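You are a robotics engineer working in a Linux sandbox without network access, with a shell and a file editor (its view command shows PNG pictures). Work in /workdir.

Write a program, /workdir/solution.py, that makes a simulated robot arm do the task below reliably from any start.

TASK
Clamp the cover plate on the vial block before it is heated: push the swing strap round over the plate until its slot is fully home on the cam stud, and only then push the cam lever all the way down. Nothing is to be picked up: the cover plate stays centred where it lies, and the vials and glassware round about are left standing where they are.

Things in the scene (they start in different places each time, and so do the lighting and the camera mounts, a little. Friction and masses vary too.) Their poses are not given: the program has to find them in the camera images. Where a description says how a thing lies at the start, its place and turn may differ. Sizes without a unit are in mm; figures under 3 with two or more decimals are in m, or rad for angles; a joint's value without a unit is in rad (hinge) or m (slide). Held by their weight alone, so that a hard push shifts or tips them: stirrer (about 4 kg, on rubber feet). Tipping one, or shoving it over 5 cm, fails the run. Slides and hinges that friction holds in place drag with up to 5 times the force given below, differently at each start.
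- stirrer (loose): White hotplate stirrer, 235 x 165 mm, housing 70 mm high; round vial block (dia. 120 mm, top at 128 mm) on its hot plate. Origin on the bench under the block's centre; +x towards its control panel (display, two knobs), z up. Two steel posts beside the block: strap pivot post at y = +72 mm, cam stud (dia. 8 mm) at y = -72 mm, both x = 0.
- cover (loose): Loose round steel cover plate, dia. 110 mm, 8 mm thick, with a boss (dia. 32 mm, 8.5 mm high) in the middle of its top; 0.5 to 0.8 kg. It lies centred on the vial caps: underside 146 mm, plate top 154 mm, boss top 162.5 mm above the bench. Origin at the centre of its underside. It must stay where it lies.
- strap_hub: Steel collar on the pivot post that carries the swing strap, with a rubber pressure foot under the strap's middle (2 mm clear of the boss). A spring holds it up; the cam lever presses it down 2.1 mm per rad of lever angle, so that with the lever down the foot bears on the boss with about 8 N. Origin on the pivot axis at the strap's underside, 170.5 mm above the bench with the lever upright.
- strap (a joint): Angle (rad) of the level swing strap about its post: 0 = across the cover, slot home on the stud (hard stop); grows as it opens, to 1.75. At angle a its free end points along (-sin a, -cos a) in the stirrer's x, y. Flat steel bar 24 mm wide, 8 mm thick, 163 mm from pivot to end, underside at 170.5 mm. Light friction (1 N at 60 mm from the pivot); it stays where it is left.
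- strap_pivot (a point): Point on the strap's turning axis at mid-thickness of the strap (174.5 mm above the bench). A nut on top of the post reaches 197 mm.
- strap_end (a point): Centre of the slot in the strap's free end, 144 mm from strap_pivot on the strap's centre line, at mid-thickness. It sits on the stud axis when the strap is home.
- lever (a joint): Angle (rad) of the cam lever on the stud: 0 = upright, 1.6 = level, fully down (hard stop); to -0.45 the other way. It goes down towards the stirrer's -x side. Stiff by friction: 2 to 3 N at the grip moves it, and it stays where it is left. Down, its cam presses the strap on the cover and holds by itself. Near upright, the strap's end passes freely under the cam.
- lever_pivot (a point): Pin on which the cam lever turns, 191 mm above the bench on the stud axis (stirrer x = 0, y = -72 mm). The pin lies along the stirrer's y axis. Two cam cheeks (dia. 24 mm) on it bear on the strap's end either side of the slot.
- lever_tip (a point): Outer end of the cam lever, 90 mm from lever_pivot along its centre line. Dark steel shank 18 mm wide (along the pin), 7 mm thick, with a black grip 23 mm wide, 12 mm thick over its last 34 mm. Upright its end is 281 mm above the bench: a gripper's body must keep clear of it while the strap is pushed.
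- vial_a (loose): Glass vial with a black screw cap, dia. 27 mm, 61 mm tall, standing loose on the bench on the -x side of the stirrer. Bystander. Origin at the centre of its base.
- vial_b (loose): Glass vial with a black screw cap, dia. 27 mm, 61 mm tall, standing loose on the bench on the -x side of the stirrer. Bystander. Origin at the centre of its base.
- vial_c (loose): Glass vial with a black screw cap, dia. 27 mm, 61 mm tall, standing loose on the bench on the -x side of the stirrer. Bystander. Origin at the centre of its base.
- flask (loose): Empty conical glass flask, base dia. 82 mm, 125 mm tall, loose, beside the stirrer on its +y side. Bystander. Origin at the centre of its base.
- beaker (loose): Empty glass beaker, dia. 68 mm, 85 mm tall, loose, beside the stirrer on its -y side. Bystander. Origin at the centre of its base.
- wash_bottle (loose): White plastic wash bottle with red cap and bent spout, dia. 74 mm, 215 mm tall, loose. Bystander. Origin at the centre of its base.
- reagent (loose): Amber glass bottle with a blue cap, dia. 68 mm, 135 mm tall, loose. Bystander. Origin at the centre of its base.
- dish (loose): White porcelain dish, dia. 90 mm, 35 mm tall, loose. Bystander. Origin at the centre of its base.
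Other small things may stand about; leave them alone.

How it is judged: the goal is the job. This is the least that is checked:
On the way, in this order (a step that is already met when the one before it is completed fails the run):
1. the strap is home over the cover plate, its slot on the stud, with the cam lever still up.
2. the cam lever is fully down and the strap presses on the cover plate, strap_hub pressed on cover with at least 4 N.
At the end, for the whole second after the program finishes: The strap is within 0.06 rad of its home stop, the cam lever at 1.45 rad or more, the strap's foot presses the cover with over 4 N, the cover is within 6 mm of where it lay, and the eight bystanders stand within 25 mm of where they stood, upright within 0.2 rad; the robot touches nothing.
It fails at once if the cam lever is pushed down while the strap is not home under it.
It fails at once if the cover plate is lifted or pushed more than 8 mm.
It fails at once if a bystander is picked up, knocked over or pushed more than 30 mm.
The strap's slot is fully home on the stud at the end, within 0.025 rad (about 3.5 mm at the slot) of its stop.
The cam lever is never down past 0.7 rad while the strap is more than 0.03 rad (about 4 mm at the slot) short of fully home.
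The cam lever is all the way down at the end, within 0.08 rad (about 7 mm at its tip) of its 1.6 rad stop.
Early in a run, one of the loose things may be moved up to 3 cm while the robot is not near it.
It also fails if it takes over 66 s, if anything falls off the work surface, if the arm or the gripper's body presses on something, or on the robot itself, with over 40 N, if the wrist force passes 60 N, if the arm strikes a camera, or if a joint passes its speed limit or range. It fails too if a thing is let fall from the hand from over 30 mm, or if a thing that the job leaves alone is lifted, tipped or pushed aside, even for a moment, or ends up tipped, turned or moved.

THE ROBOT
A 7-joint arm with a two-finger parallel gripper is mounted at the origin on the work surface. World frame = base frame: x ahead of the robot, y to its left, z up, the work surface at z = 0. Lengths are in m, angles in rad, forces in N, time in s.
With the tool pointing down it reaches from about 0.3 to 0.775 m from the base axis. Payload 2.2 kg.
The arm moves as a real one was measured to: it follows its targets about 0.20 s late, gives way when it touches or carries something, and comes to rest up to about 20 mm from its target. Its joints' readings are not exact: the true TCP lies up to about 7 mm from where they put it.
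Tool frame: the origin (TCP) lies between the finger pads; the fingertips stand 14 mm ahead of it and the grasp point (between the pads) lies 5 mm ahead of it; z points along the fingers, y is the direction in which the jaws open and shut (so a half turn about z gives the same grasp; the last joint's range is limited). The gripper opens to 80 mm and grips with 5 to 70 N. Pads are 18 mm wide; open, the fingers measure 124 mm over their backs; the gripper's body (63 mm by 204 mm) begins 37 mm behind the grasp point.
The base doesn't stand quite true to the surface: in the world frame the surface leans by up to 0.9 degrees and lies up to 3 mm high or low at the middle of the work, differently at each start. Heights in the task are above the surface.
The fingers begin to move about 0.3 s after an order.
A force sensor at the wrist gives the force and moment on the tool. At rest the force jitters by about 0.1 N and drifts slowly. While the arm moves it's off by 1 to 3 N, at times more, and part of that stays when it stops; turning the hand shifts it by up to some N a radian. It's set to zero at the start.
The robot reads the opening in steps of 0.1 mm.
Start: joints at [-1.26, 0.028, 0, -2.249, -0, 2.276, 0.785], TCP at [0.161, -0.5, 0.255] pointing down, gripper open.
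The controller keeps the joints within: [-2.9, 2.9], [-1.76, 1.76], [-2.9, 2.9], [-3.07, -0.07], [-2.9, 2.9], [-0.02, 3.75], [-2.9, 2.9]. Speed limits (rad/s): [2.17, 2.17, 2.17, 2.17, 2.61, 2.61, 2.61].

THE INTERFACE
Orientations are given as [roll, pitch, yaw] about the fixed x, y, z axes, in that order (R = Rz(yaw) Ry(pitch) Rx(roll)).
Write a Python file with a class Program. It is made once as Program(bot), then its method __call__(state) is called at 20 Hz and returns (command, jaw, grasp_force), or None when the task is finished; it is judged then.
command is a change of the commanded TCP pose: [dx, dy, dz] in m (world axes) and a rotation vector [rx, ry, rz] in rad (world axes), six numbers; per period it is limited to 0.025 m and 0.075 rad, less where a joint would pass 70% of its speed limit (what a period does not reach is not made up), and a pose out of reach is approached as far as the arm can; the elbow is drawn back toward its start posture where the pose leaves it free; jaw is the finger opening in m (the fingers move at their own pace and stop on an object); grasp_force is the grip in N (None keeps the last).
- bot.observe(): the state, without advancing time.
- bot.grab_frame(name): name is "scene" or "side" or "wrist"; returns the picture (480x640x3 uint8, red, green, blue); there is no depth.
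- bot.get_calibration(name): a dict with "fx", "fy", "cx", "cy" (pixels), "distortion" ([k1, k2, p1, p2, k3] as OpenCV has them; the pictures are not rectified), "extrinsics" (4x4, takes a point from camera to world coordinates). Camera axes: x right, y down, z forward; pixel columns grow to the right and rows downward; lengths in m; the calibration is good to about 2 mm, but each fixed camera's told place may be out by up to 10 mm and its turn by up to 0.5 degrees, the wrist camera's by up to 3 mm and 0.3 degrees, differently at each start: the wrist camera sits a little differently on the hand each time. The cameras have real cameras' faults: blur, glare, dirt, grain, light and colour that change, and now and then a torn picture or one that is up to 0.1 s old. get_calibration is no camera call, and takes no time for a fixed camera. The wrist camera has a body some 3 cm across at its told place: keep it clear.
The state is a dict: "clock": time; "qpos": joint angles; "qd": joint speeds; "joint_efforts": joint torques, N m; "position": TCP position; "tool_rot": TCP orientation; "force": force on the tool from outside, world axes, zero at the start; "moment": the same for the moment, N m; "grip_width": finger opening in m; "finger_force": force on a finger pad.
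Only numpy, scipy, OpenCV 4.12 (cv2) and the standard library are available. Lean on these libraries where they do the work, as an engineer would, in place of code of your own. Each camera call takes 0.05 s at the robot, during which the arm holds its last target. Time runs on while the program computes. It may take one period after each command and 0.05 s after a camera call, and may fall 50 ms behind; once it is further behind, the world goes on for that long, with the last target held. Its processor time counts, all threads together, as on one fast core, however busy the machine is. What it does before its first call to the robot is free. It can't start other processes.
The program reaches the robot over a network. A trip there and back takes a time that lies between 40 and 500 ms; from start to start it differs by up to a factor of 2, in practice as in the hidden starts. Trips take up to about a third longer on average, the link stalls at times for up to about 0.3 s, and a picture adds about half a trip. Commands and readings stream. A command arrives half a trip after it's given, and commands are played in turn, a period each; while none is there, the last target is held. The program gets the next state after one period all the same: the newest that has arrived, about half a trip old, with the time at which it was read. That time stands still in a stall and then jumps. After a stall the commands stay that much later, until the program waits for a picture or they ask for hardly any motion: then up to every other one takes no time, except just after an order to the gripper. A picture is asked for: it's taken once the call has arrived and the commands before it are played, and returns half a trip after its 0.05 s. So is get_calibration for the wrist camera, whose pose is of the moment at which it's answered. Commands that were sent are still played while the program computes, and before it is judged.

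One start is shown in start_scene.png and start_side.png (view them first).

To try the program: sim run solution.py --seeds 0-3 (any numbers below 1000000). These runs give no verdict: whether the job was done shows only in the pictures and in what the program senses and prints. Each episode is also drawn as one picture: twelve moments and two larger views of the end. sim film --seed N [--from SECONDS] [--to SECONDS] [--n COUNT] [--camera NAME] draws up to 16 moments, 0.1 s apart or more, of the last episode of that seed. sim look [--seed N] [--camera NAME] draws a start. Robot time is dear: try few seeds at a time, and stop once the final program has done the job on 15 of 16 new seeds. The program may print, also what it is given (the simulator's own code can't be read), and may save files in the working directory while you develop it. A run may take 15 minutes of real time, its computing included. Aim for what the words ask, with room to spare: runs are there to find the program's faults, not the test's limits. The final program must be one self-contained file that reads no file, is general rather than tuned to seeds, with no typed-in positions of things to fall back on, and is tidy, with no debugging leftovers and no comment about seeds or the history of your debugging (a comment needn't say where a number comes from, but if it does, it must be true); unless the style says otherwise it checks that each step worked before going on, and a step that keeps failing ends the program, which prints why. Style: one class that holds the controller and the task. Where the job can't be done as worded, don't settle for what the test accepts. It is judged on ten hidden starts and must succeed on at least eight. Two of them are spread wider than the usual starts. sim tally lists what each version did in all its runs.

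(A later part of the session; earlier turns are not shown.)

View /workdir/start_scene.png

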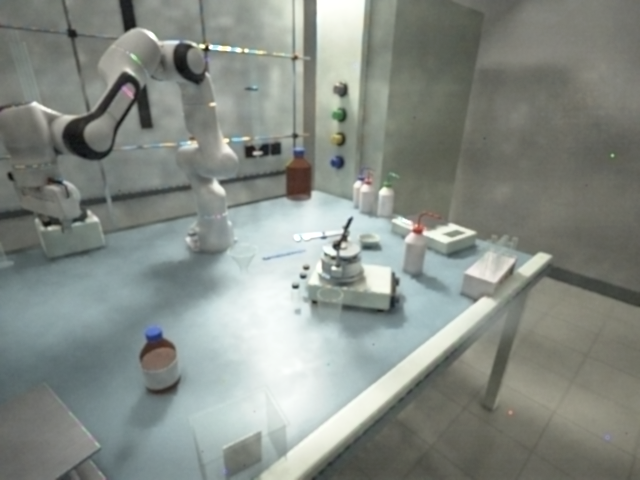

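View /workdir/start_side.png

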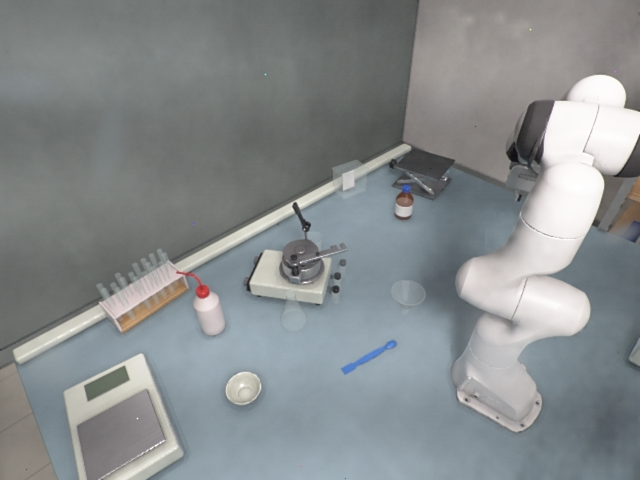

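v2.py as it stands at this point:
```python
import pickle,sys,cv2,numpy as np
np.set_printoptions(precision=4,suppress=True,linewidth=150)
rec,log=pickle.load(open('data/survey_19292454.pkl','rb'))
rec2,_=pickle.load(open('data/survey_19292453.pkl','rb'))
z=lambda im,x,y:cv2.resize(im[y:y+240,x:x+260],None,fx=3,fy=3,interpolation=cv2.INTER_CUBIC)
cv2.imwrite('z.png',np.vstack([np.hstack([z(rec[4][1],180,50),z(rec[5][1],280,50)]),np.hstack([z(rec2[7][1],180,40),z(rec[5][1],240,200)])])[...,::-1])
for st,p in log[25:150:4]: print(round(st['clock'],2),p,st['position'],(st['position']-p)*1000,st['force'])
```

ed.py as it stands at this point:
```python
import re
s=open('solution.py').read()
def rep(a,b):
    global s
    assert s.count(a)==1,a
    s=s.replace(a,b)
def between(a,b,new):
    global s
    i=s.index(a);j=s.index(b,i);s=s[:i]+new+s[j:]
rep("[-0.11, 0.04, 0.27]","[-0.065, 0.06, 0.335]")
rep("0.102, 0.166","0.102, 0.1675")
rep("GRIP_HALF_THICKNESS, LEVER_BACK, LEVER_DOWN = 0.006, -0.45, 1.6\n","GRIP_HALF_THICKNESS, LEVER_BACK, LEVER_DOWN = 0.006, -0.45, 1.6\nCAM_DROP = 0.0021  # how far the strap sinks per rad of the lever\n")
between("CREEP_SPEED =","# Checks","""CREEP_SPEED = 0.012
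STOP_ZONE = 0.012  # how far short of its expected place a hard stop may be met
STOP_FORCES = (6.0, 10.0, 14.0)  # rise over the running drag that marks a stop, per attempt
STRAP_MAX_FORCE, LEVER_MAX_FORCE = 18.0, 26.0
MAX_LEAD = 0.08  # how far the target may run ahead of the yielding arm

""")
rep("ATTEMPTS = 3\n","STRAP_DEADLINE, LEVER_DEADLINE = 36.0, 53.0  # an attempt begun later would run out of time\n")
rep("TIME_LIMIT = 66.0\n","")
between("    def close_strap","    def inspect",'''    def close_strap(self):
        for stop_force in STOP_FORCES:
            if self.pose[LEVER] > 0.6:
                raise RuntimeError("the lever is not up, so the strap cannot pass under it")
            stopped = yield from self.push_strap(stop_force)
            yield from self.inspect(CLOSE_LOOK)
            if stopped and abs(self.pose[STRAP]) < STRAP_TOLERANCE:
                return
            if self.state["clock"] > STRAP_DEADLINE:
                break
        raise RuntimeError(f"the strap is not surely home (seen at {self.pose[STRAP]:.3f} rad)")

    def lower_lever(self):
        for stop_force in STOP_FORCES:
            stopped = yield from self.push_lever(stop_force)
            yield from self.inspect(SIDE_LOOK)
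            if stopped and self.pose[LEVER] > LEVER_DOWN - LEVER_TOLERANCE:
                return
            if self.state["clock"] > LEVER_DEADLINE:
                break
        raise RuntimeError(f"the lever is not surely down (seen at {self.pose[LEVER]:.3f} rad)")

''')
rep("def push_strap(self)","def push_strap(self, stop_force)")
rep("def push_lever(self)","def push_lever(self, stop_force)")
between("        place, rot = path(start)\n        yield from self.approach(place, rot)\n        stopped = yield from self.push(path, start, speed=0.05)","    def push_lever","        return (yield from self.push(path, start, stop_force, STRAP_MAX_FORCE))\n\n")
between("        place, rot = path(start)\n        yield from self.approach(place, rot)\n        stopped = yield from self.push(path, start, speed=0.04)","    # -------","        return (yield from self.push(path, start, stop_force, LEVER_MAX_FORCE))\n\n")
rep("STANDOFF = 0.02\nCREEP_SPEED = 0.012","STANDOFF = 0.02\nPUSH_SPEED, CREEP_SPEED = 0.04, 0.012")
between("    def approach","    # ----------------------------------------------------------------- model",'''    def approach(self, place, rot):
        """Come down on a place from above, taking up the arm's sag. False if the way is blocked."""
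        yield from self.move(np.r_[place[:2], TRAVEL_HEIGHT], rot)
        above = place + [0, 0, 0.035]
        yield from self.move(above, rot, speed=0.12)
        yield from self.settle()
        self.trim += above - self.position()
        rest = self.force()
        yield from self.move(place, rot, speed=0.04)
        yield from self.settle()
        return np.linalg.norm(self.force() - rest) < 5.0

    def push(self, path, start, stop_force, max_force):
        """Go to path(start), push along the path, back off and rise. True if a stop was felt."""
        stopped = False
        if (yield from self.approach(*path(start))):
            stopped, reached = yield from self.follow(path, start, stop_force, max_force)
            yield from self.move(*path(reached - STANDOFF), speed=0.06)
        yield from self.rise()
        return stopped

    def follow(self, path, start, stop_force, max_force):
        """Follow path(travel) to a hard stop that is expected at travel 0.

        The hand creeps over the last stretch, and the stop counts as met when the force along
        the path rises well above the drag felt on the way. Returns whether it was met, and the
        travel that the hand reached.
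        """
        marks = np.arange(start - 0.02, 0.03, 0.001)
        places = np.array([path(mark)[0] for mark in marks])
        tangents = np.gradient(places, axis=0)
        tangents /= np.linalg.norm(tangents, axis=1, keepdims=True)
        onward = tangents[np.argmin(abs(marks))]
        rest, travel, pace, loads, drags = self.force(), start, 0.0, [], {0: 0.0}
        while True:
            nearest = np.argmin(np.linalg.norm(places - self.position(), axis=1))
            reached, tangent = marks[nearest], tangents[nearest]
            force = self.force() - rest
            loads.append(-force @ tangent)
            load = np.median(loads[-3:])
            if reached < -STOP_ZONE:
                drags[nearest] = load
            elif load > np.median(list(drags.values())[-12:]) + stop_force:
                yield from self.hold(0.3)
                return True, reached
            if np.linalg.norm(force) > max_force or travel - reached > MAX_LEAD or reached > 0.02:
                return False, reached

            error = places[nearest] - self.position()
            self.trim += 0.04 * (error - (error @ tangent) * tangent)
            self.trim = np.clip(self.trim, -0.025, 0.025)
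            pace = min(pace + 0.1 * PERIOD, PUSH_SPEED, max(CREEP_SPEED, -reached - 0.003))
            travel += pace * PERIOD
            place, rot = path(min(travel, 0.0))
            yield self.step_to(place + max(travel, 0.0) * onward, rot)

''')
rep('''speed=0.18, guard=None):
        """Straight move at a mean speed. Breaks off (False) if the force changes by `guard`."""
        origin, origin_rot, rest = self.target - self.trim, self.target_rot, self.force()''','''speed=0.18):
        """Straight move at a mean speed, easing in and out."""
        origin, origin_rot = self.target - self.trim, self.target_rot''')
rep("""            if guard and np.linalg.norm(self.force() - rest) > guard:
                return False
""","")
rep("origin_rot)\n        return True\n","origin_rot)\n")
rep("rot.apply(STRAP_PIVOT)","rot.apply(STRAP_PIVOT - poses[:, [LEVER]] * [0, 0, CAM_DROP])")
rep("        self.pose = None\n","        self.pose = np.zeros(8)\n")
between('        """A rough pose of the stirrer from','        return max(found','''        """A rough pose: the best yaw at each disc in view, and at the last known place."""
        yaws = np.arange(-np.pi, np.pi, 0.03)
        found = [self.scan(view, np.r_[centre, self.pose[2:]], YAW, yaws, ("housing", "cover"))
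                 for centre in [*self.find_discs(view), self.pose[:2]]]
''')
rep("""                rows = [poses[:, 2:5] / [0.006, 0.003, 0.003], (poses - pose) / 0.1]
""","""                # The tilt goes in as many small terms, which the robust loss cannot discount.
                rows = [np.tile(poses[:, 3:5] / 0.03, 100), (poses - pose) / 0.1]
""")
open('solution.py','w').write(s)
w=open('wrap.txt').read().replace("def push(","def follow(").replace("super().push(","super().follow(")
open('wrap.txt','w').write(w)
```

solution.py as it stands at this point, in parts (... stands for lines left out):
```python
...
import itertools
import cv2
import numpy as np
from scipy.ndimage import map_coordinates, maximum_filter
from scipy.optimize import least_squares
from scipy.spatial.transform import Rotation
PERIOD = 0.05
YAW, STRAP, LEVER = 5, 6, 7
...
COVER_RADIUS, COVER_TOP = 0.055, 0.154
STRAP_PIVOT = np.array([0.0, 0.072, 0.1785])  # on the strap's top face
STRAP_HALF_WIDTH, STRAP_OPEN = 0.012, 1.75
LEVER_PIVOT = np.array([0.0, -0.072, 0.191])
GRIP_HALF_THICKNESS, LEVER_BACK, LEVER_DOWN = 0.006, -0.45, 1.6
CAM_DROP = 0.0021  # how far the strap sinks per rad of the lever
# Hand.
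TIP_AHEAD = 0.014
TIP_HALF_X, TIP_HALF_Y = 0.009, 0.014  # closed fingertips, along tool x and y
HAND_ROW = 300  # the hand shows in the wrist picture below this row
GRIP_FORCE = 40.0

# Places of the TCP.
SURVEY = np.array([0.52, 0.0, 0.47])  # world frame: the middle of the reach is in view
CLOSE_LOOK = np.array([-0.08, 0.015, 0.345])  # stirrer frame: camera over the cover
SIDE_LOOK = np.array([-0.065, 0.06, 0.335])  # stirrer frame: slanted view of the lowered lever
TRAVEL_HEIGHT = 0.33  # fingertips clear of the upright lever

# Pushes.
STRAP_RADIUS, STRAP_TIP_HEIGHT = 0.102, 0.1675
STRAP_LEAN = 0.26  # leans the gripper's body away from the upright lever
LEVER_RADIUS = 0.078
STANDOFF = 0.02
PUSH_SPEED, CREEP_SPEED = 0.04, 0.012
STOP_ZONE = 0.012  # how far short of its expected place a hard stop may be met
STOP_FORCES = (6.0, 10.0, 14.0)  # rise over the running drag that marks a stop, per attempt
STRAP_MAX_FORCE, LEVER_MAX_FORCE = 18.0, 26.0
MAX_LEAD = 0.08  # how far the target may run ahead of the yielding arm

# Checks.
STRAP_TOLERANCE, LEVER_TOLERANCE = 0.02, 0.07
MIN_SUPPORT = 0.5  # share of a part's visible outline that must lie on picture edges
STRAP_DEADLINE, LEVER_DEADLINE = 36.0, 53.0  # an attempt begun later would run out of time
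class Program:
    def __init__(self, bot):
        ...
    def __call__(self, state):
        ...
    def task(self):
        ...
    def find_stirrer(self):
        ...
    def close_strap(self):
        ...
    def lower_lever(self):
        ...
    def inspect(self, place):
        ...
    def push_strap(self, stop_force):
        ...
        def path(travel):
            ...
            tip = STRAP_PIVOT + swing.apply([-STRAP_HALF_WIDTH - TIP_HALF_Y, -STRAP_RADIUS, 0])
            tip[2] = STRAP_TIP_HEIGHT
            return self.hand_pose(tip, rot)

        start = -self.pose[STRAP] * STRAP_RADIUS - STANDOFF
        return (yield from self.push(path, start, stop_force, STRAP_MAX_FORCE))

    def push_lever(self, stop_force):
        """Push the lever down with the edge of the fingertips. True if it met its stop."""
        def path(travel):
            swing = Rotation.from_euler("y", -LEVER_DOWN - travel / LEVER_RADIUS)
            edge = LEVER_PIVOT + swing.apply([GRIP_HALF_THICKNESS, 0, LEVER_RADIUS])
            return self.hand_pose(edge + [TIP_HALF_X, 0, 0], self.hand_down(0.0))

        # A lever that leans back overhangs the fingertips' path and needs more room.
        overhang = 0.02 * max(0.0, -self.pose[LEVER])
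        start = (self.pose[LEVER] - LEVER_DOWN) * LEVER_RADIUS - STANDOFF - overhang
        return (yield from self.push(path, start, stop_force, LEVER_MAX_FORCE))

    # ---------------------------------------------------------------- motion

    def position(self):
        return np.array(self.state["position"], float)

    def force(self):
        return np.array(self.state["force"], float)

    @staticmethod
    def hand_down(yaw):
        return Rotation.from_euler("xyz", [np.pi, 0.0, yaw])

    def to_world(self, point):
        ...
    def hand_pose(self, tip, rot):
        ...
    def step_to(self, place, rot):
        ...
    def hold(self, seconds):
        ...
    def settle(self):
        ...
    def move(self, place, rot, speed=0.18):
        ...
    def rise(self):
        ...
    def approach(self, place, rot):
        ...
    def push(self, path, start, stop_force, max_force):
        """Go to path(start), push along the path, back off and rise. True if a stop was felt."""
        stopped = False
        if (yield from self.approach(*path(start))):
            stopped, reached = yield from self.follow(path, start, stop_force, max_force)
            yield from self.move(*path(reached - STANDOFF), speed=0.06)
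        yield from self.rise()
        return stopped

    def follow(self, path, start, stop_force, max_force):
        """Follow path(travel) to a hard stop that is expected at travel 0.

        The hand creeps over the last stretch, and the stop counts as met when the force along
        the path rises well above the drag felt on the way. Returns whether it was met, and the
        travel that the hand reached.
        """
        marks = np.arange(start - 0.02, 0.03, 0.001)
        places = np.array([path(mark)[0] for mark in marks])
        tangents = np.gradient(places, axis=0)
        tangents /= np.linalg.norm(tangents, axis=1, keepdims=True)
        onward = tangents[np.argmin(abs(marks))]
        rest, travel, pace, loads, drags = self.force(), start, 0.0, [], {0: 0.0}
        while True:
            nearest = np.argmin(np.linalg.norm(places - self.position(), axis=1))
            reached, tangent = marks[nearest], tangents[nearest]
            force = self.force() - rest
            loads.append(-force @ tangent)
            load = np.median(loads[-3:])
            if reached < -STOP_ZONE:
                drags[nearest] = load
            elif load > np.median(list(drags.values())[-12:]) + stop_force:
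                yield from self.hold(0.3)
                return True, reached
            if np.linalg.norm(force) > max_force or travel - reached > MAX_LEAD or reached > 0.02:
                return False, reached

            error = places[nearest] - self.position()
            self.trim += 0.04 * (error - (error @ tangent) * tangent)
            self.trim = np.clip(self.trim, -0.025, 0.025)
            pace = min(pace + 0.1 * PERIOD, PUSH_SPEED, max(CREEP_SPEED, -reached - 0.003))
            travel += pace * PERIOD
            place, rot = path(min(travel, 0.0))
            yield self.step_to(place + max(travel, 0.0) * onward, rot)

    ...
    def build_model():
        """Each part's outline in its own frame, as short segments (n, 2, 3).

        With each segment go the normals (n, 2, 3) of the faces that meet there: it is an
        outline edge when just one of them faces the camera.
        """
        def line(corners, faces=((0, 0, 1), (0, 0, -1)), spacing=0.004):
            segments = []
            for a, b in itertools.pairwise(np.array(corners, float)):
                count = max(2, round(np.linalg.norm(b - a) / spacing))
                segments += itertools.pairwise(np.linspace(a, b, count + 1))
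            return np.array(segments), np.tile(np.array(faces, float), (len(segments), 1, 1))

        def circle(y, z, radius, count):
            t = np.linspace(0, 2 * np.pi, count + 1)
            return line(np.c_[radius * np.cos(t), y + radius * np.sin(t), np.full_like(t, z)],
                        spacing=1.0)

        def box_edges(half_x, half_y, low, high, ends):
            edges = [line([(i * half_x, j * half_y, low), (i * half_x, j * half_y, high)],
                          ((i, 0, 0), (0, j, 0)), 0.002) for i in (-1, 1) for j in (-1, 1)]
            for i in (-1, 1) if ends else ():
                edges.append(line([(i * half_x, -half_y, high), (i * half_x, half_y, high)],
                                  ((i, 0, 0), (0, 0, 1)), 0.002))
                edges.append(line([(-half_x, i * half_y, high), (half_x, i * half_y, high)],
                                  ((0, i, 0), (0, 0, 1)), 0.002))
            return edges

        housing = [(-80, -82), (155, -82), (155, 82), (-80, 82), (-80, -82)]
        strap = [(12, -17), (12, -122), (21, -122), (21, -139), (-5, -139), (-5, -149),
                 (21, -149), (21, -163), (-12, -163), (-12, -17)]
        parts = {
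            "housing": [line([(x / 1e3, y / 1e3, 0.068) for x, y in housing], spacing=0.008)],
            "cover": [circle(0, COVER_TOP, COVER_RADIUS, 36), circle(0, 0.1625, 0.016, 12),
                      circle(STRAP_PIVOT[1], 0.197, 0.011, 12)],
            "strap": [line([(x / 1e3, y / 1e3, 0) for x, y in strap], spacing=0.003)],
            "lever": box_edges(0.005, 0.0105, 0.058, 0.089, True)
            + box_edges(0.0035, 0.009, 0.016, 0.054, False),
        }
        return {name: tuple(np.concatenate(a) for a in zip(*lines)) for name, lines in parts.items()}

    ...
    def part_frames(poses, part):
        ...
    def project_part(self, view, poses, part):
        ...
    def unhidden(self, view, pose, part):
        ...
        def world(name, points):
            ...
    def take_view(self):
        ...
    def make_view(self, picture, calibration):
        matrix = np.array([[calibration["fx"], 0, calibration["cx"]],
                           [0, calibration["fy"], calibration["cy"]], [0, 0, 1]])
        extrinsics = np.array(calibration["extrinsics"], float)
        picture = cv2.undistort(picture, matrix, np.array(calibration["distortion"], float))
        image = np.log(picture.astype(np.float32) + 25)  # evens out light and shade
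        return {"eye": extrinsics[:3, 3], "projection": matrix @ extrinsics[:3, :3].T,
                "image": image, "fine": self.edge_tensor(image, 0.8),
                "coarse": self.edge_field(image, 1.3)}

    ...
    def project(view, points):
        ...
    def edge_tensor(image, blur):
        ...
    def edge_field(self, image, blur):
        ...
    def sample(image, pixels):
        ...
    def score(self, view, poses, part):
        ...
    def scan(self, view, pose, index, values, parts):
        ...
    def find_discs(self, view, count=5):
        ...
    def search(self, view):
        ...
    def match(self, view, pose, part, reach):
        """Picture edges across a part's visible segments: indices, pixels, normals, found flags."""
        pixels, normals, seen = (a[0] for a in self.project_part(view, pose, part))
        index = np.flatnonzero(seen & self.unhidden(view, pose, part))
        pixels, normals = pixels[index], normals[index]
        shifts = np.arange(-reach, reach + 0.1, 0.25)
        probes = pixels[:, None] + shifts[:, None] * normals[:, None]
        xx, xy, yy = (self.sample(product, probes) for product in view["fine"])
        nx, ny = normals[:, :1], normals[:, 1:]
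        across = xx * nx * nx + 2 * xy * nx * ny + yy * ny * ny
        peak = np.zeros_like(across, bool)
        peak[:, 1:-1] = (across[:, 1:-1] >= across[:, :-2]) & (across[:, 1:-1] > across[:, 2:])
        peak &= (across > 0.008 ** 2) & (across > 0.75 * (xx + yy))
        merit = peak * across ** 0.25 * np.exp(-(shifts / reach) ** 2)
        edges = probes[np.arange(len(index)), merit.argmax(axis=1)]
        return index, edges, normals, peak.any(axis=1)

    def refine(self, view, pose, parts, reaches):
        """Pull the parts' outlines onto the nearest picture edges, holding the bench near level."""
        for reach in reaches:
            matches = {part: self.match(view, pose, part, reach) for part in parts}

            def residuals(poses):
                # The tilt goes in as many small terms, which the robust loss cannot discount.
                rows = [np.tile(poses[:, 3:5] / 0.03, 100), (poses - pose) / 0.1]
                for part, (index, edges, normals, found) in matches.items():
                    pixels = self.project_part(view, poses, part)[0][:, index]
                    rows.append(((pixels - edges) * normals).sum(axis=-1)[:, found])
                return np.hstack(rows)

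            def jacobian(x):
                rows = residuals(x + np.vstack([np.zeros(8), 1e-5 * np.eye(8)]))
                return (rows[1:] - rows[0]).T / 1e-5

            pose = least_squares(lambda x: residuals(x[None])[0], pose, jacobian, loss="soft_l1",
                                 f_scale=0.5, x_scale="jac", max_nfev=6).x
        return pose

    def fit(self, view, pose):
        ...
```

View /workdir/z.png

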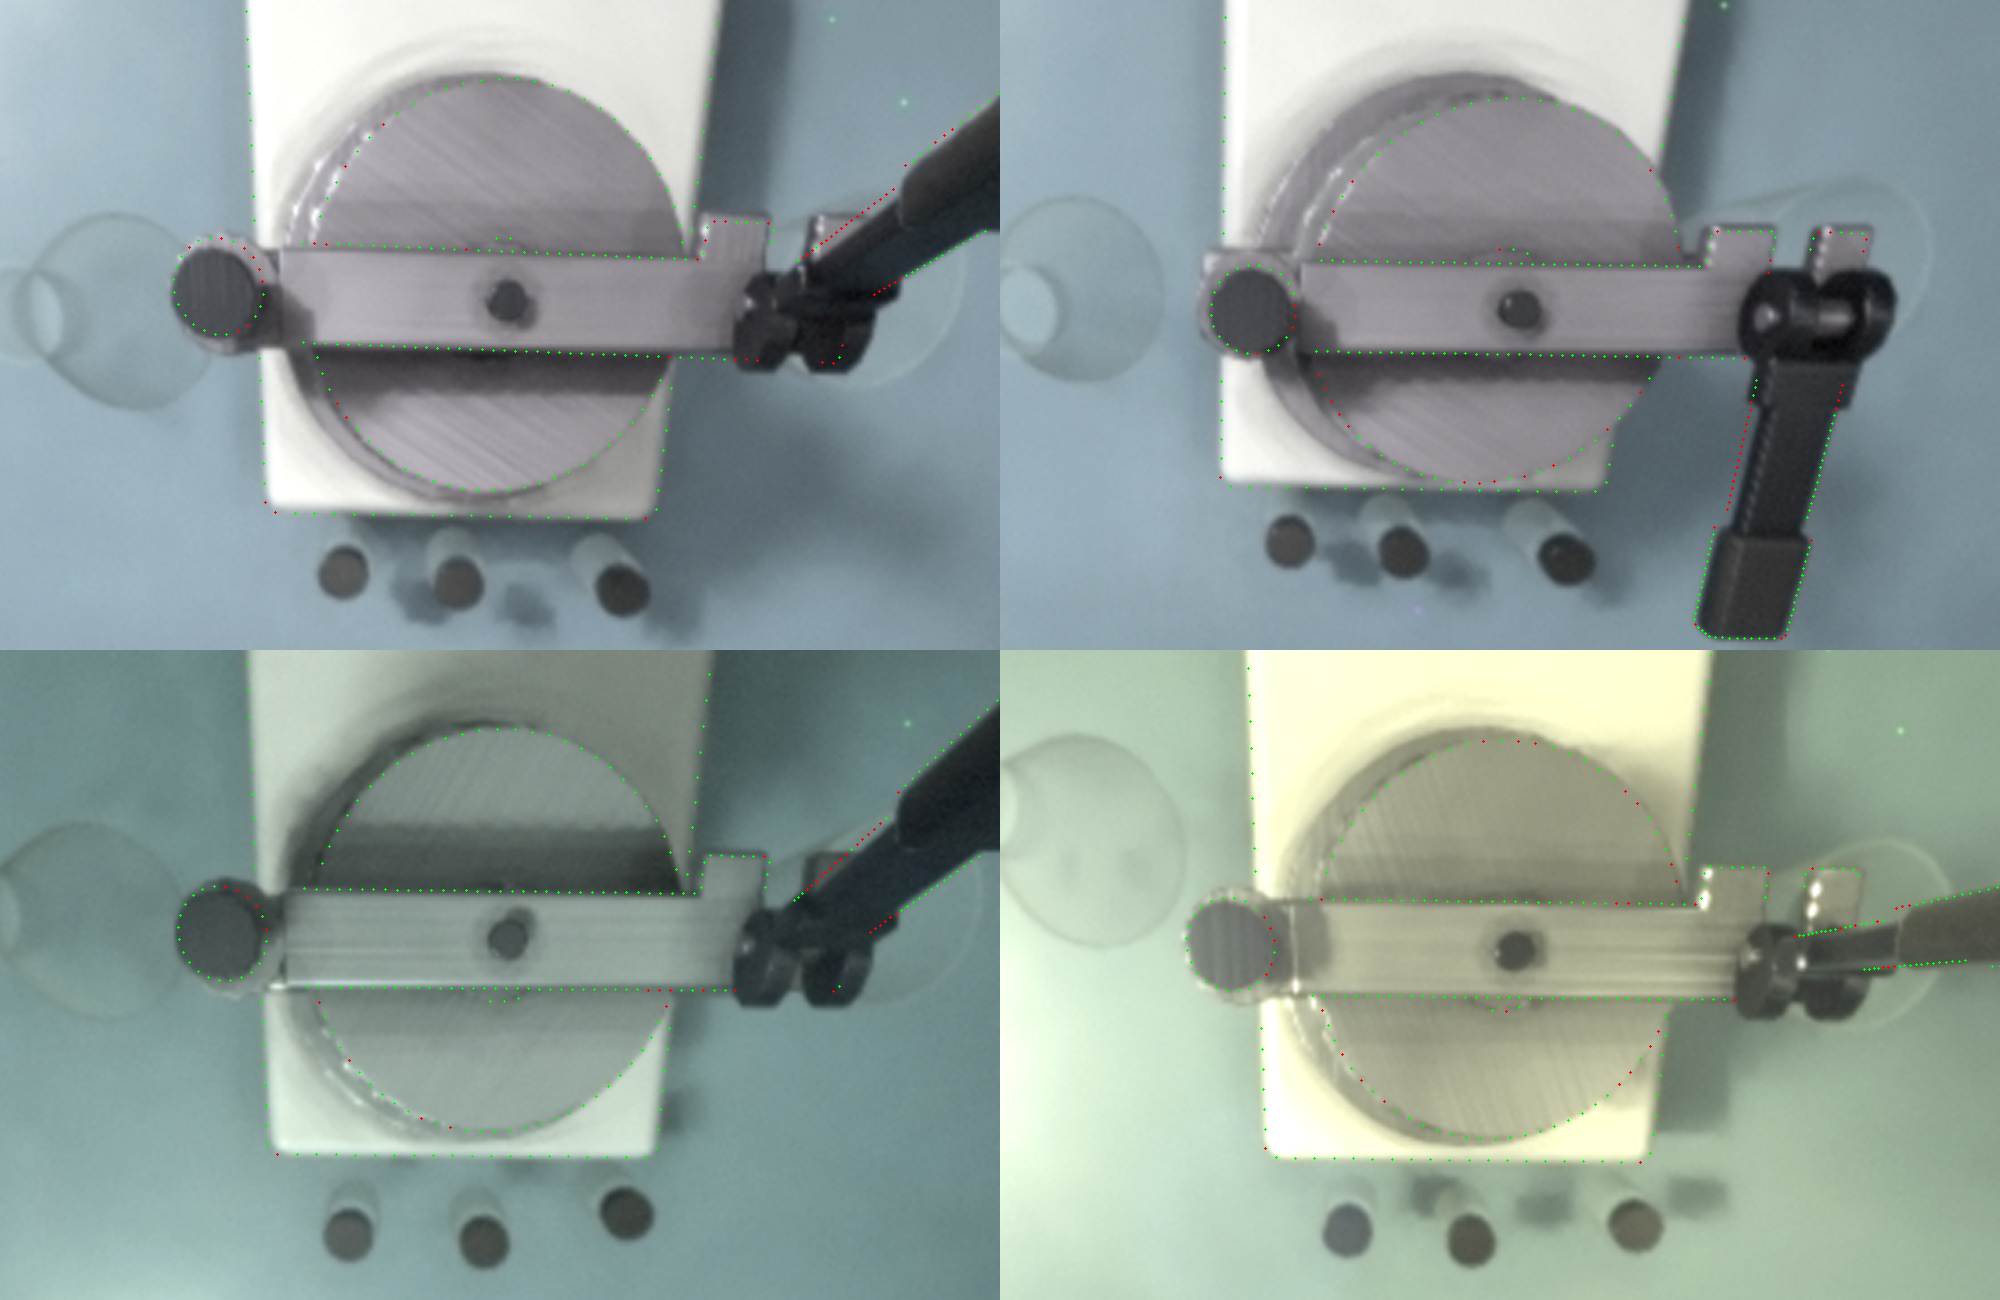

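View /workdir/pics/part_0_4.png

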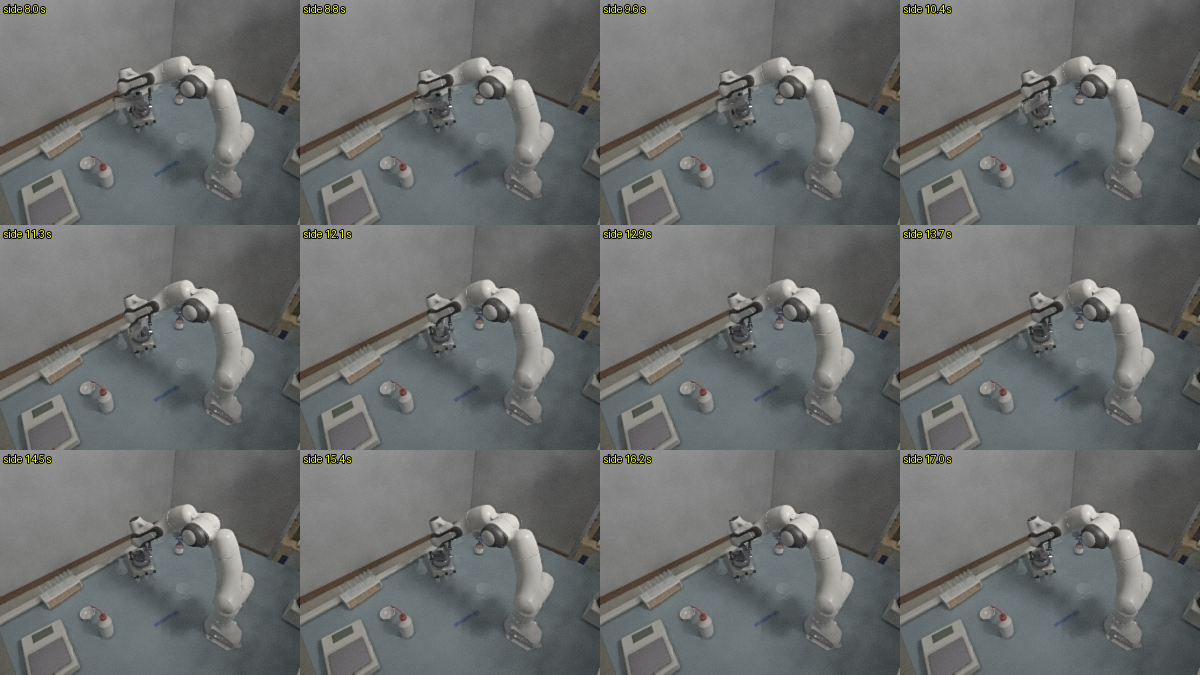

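```bash
cd /workdir; mkdir -p looks; time (for s in $(seq 100 139); do f=$(sim look --seed $s --camera side | sed 's/picture: //'); mv $f looks/$s.png; done); cat > lk.py <<'E'
import pickle,cv2,numpy as np
c=pickle.load(open('data/survey_19292453.pkl','rb'))[0][1][2];T=c['extrinsics']
X,Y=np.meshgrid(np.arange(.25,.95,.003),np.arange(.6,-.55,-.003))
q=(np.stack([X,Y,X*0+.16],-1)-T[:3,3])@T[:3,:3]
u=(q[...,0]/q[...,2]*c['fx']+c['cx']).astype('f4');v=(q[...,1]/q[...,2]*c['fy']+c['cy']).astype('f4')
ims=[]
for s in range(100,140):
    im=cv2.remap(cv2.imread(f'looks/{s}.png'),u,v,1);cv2.putText(im,str(s),(3,15),0,.5,(0,255,255));ims.append(im)
cv2.imwrite('z.png',np.vstack([np.hstack(ims[i:i+8]) for i in range(0,40,8)]))
E
python3 lk.py
```

View /workdir/z.png

```text

real	4m54.917s
user	0m2.213s
sys	0m0.791s
```

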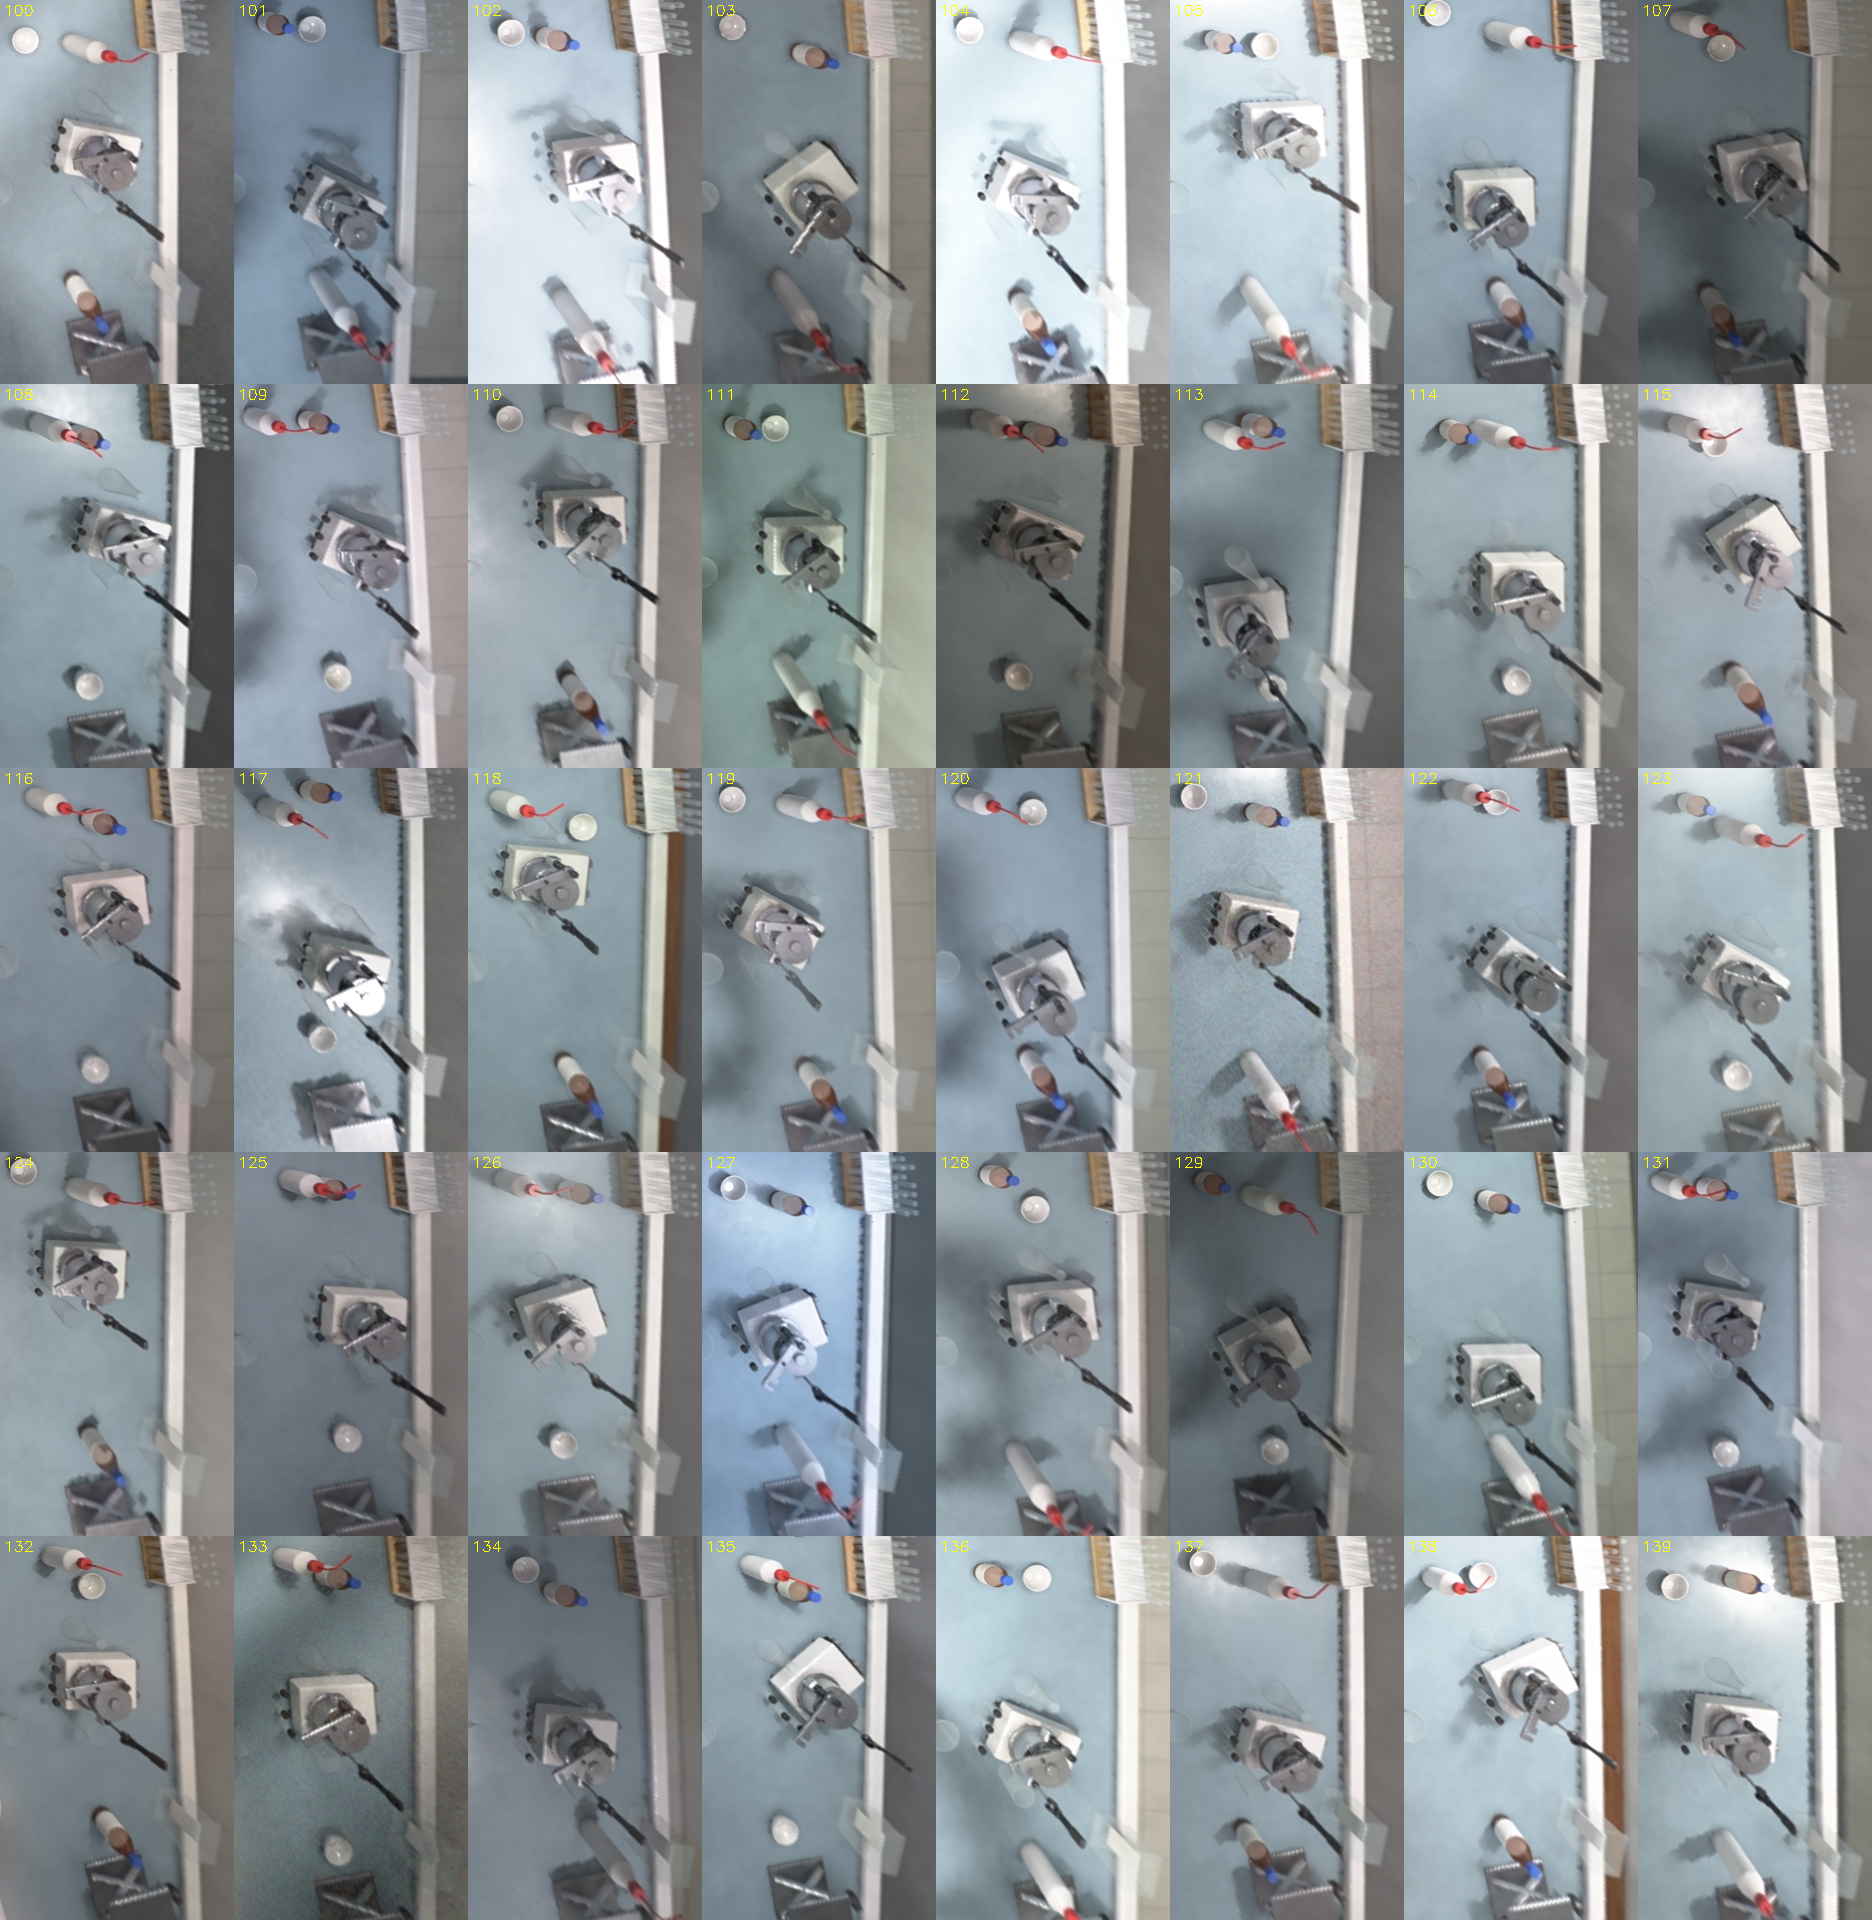

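```bash
cd /workdir; cat > ed2.py <<'E'
exec(open('ed.py').read().split('rep("[-0.11')[0])
rep("[0.52, 0.0, 0.47]","[0.55, 0.0, 0.47]")
rep("[-0.08, 0.015, 0.345]","[-0.072, 0.015, 0.352]")
rep("LEVER_RADIUS = 0.078\n","LEVER_RADIUS = 0.078\nLEVER_LEAN = 0.15  # per rad the lever has yet to go: points the fingers outwards for more reach\n")
between("    def push_lever","    # -------",'''    def push_lever(self, stop_force):
        """Push the lever down with the edge of the fingertips. True if it met its stop."""
        first = self.pose[LEVER]
        contact = (first - LEVER_DOWN) * LEVER_RADIUS

        def path(travel):
            angle = LEVER_DOWN + max(travel, contact) / LEVER_RADIUS
            rot = Rotation.from_euler("y", LEVER_LEAN * (angle - LEVER_DOWN)) * self.hand_down(0.0)
            grip = Rotation.from_euler("y", -angle).apply([GRIP_HALF_THICKNESS, 0, LEVER_RADIUS])
            # The run-up is straight, and never from below: the body must clear the lever's end.
            run_up = Rotation.from_euler("y", -max(first, 0.0)).apply([contact - travel, 0, 0])
            edge = LEVER_PIVOT + grip + (run_up if travel < contact else 0.0)
            return self.hand_pose(edge + rot.apply([TIP_HALF_X, 0, 0]), rot)

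        # A lever that leans back overhangs the fingertips and needs more room.
        start = contact - STANDOFF - 0.02 * max(0.0, 0.2 - first)
        return (yield from self.push(path, start, stop_force, LEVER_MAX_FORCE))

''')
rep("""            yield from self.move(*path(reached - STANDOFF), speed=0.06)
""","""            place, rot = path(reached - STANDOFF)
            lift = [0, 0, 0.012]  # the arm dips as it reverses
            yield from self.move(place + lift, rot, speed=0.06)
""")
rep('return False, reached','return False, reached')
open('solution.py','w').write(s)
E
python3 ed2.py; cat > tune.py <<'E'
import pickle,glob,sys,numpy as np,cv2
from multiprocessing import Pool
np.set_printoptions(precision=1,suppress=True,linewidth=200)
src=open('solution.py').read()
def run(v):
    cv2.setNumThreads(1);s=src
    for a,b in v: assert a in s,a; s=s.replace(a,b)
    g={};exec(s,g);P=g['Program'](None);S=[];L=[];sup=[];Z=[]
    for f in sorted(glob.glob('data/r_*')):
        rec=pickle.load(open(f,'rb'))[0];P.pose=np.zeros(8);z=[]
        for k,r in enumerate(rec[:3 if 'e546' in f else 4]):
            w=P.make_view(r[1],r[2]);p,q=P.fit(w,P.search(w));P.pose=p;sup.append(list(q.values()));z.append(p[2])
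            if k>=2:S.append(p[6])
            if k==3:L.append(p[7]-1.6)
        Z.append(np.std(z[1:]))
    S=np.array(S)*1e3;L=np.array(L)*1e3
    return f'{v}\n strap {S.mean():.1f} sd {S.std():.1f} max {abs(S).max():.1f} lever {L.mean():.1f} sd {L.std():.1f} zsd {np.mean(Z)*1e3:.2f} minsup {np.min(sup,0)*100}'
o=lambda x:("+ 25)",f"+ {x})")
th=lambda x:("0.008 ** 2",f"{x} ** 2")
V=[[],[o(80),th(.005)],[o(200),th(.003)],[("spacing=0.008","spacing=0.004")],[("(image, 0.8)","(image, 1.2)"),th(.006)],[("(image, 0.8)","(image, 0.5)")],[("f_scale=0.5","f_scale=1.5")],[("across ** 0.25","across ** 0.5")],[("f_scale=0.5","f_scale=1.5"),o(80),th(.005),("spacing=0.008","spacing=0.005")],[("box_edges(0.0035, 0.009","box_edges(0.003, 0.008")]]
if __name__=='__main__':
  with Pool(4) as p:
    for r in p.map(run,V):print(r)
E
OMP_NUM_THREADS=1 python3 tune.py; cat solution.py wrap.txt > dev.py; sim run dev.py --seeds 118,138,117,121,123,113
```

```text
[]
 strap -0.1 sd 7.1 max 16.3 lever -19.0 sd 1.8 zsd 0.44 minsup [87.8 74.1 76.3 63.9]
[('+ 25)', '+ 80)'), ('0.008 ** 2', '0.005 ** 2')]
 strap 0.4 sd 6.6 max 14.2 lever -21.8 sd 2.7 zsd 0.49 minsup [89.2 72.9 76.3 68.7]
[('+ 25)', '+ 200)'), ('0.008 ** 2', '0.003 ** 2')]
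 strap 0.5 sd 6.5 max 13.0 lever -26.0 sd 2.7 zsd 0.60 minsup [90.5 69.4 75.3 63.9]
[('spacing=0.008', 'spacing=0.004')]
 strap -0.3 sd 7.2 max 15.9 lever -21.7 sd 2.1 zsd 0.39 minsup [92.5 71.8 75.3 66.3]
[('(image, 0.8)', '(image, 1.2)'), ('0.008 ** 2', '0.006 ** 2')]
 strap 0.1 sd 9.3 max 17.9 lever -18.9 sd 1.3 zsd 0.55 minsup [87.8 65.9 69.1 63.9]
[('(image, 0.8)', '(image, 0.5)')]
 strap -1.4 sd 6.7 max 11.4 lever -17.5 sd 3.5 zsd 0.33 minsup [90.5 76.5 87.6 66.3]
[('f_scale=0.5', 'f_scale=1.5')]
 strap -2.1 sd 6.1 max 12.7 lever -20.3 sd 5.6 zsd 0.44 minsup [89.6 75.3 89.  63.9]
[('across ** 0.25', 'across ** 0.5')]
 strap -1.4 sd 6.8 max 14.8 lever -18.5 sd 6.2 zsd 0.43 minsup [87.8 75.3 87.  62.7]
[('f_scale=0.5', 'f_scale=1.5'), ('+ 25)', '+ 80)'), ('0.008 ** 2', '0.005 ** 2'), ('spacing=0.008', 'spacing=0.005')]
 strap -2.0 sd 5.8 max 11.4 lever -24.7 sd 3.9 zsd 0.42 minsup [91.3 72.9 83.8 63.9]
[('box_edges(0.0035, 0.009', 'box_edges(0.003, 0.008')]
 strap -0.3 sd 5.0 max 8.1 lever -12.3 sd 8.5 zsd 0.61 minsup [87.8 74.1 75.3 62.7]
seed 118: ran (34.08 s, 1.02 s of it while the program computed)
  peaks (forces smoothed over 0.04 s; joint_speed as a share of its limit): {'wrist_N': 15.38, 'joint_speed': 0.44}
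  printed:
    3.0 [ 0.5042  0.2363 -0.0117 -0.0052  0.0003 -0.1032  1.0899  0.0811] 0.89 0.92 0.95 0.90
    5.8 [ 0.4998  0.238  -0.0005  0.0019  0.0042 -0.0958  1.0794  0.072 ] 0.93 0.92 0.90 0.78
    16.1 push (True, np.float64(0.0029023058384905764)) end travel mm 3.4 dF [-9.2122  0.5353  4.4651]
    19.9 [ 0.5015  0.2368 -0.0018  0.0025  0.0002 -0.0951  0.0021  0.0773] 0.95 0.71 0.98 0.76
    29.5 push (True, np.float64(-0.004221010399171693)) end travel mm -3.7 dF [-3.3545 -4.7271 12.7349]
    32.2 [ 0.5006  0.2374 -0.0011  0.0029 -0.0007 -0.0988 -0.007   1.5754] 0.93 0.77 0.94 0.75
    Clamped at 32.2 s: strap -0.007 rad, lever 1.575 rad.
    saved b70580
seed 138: ran (32.19 s, 1.0 s of it while the program computed)
  peaks (forces smoothed over 0.04 s; joint_speed as a share of its limit): {'wrist_N': 11.94, 'joint_speed': 0.4}
  printed:
    3.0 [ 0.6685  0.0714 -0.0043 -0.0114 -0.0039  0.4173  0.8628 -0.0565] 0.57 0.83 0.91 0.82
    4.8 [ 0.6628  0.0748 -0.0035 -0.0035  0.0001  0.3973  0.8417 -0.0702] 0.72 0.84 0.83 0.94
    13.7 push (True, np.float64(0.0011485943747309157)) end travel mm 1.9 dF [-9.6348 -0.0094  3.8042]
    17.4 [ 0.6618  0.0738 -0.0058 -0.0056  0.0029  0.4008 -0.0105 -0.0611] 0.94 0.86 0.95 0.81
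    27.6 push (True, np.float64(-0.004788094350558381)) end travel mm -4.8 dF [-1.2365  2.8322 11.2251]
    30.4 [ 0.6614  0.0737 -0.0054 -0.0024  0.0034  0.4085 -0.0024  1.5538] 0.96 0.71 0.92 0.73
    Clamped at 30.4 s: strap -0.002 rad, lever 1.554 rad.
    saved 544070
seed 117: ran (32.75 s, 0.95 s of it while the program computed)
  peaks (forces smoothed over 0.04 s; joint_speed as a share of its limit): {'wrist_N': 11.64, 'joint_speed': 0.41}
  printed:
    3.0 [ 0.6305 -0.1332 -0.0039 -0.0012 -0.0002 -0.2556  0.9297 -0.0779] 0.94 0.89 0.95 0.89
    5.1 [ 0.63   -0.129  -0.0058 -0.0062 -0.002  -0.2515  0.9182 -0.0796] 0.90 0.90 0.98 0.84
    14.4 push (True, np.float64(-0.0006569834786279705)) end travel mm -0.4 dF [-9.2023  6.8235  2.8165]
    18.1 [ 0.6297 -0.1278 -0.0032 -0.0005  0.0026 -0.2461 -0.0058 -0.0752] 0.85 0.83 0.96 0.89
    28.3 push (True, np.float64(-0.004174244885140732)) end travel mm -3.7 dF [-1.6163  0.7774 10.8761]
    31.0 [ 0.6295 -0.1283 -0.0033 -0.0018  0.0005 -0.2509 -0.0055  1.5792] 0.94 0.89 0.96 0.70
    Clamped at 31.0 s: strap -0.006 rad, lever 1.579 rad.
    saved f5c928
seed 121: ran (37.33 s, 1.63 s of it while the program computed)
  peaks (forces smoothed over 0.04 s; joint_speed as a share of its limit): {'wrist_N': 12.42, 'joint_speed': 0.42}
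  printed:
    3.0 [ 0.5716  0.0367 -0.0024 -0.0024 -0.0034 -0.2345  0.9588 -0.3213] 0.91 0.86 0.89 0.59
    5.0 [ 0.5695  0.0405  0.0001 -0.0011 -0.0022 -0.2307  0.9411 -0.3176] 0.92 0.88 0.95 0.46
    6.5 [ 0.5698  0.0405  0.0004 -0.0012 -0.0027 -0.2282  0.9435 -0.2978] 0.93 0.89 0.95 0.52
    15.8 push (True, np.float64(-0.0012366767395969869)) end travel mm -0.5 dF [-9.5962  5.6448  3.4423]
    19.5 [ 0.5701  0.0398 -0.0002 -0.     -0.0018 -0.2272 -0.0008 -0.3003] 0.97 0.89 0.97 0.47
    20.9 [ 0.57    0.0404  0.0005 -0.0002 -0.0002 -0.2301  0.0061 -0.2954] 0.96 0.93 0.89 0.47
    22.3 [ 0.5695  0.0391  0.0006  0.0019 -0.0003 -0.2285 -0.0045 -0.3226] 0.91 0.84 0.90 0.87
    32.9 push (True, np.float64(-0.0014104207784482459)) end travel mm -1.4 dF [-3.9632 -1.1456 11.9044]
    35.5 [ 0.5696  0.0406  0.0008 -0.0002 -0.0029 -0.2295 -0.0016  1.5743] 0.96 0.80 0.95 0.71
    Clamped at 35.5 s: strap -0.002 rad, lever 1.574 rad.
    saved 01d119
seed 123: ran (33.42 s, 0.93 s of it while the program computed)
  peaks (forces smoothed over 0.04 s; joint_speed as a share of its limit): {'wrist_N': 13.63, 'joint_speed': 0.43}
  printed:
    3.0 [ 0.5805 -0.0991  0.0048  0.0017  0.0018 -0.5609  1.3234  0.0636] 0.94 0.95 0.96 0.84
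    4.7 [ 0.5797 -0.0981  0.0024  0.0021  0.002  -0.5524  1.3514  0.0702] 0.95 0.87 0.94 0.81
    15.7 push (True, np.float64(0.002160785989271774)) end travel mm 2.9 dF [-8.4088  5.7806  3.9558]
    19.5 [ 0.5803 -0.0982  0.0009 -0.0011  0.0002 -0.5507  0.0024  0.0704] 0.97 0.84 0.92 0.75
    29.0 push (True, np.float64(-0.002899718322802808)) end travel mm -2.6 dF [-3.5743 -0.1665 12.5047]
    31.6 [ 0.5801 -0.0974  0.0015  0.001   0.0001 -0.5507  0.0042  1.5632] 0.99 0.81 0.91 0.71
    Clamped at 31.6 s: strap 0.004 rad, lever 1.563 rad.
    saved 34f112
seed 113: ran (33.63 s, 0.97 s of it while the program computed)
  peaks (forces smoothed over 0.04 s; joint_speed as a share of its limit): {'wrist_N': 11.31, 'joint_speed': 0.39}
  printed:
    3.0 [ 0.5353 -0.1909  0.0052 -0.0042  0.0021  0.1471  0.8335 -0.0288] 0.88 0.84 0.82 0.88
    5.5 [ 0.535  -0.1906  0.0005 -0.0041  0.0047  0.1435  0.8225 -0.053 ] 0.82 0.93 0.93 0.84
    15.1 push (True, np.float64(0.00410945266739389)) end travel mm 4.4 dF [-9.1511  3.1553  3.2053]
    18.8 [ 0.5356 -0.1907 -0.0002 -0.0032  0.0042  0.1478 -0.0112 -0.0502] 0.91 0.78 0.94 0.75
    28.9 push (True, np.float64(-0.002723112580775816)) end travel mm -2.7 dF [-0.8342  4.2253 10.168 ]
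    31.6 [ 0.5347 -0.1917  0.0006 -0.0043  0.0092  0.1579 -0.0054  1.583 ] 0.95 0.80 0.93 0.75
    Clamped at 31.6 s: strap -0.005 rad, lever 1.583 rad.
    saved 9d9367
seed 113 drawn, picture: /workdir/pics/film_14_113.png
seed 117 drawn, picture: /workdir/pics/film_14_117.png
seed 118 drawn, picture: /workdir/pics/film_14_118.png
seed 121 drawn, picture: /workdir/pics/film_14_121.png
seed 123 drawn, picture: /workdir/pics/film_14_123.png
seed 138 drawn, picture: /workdir/pics/film_14_138.png
6 run
```

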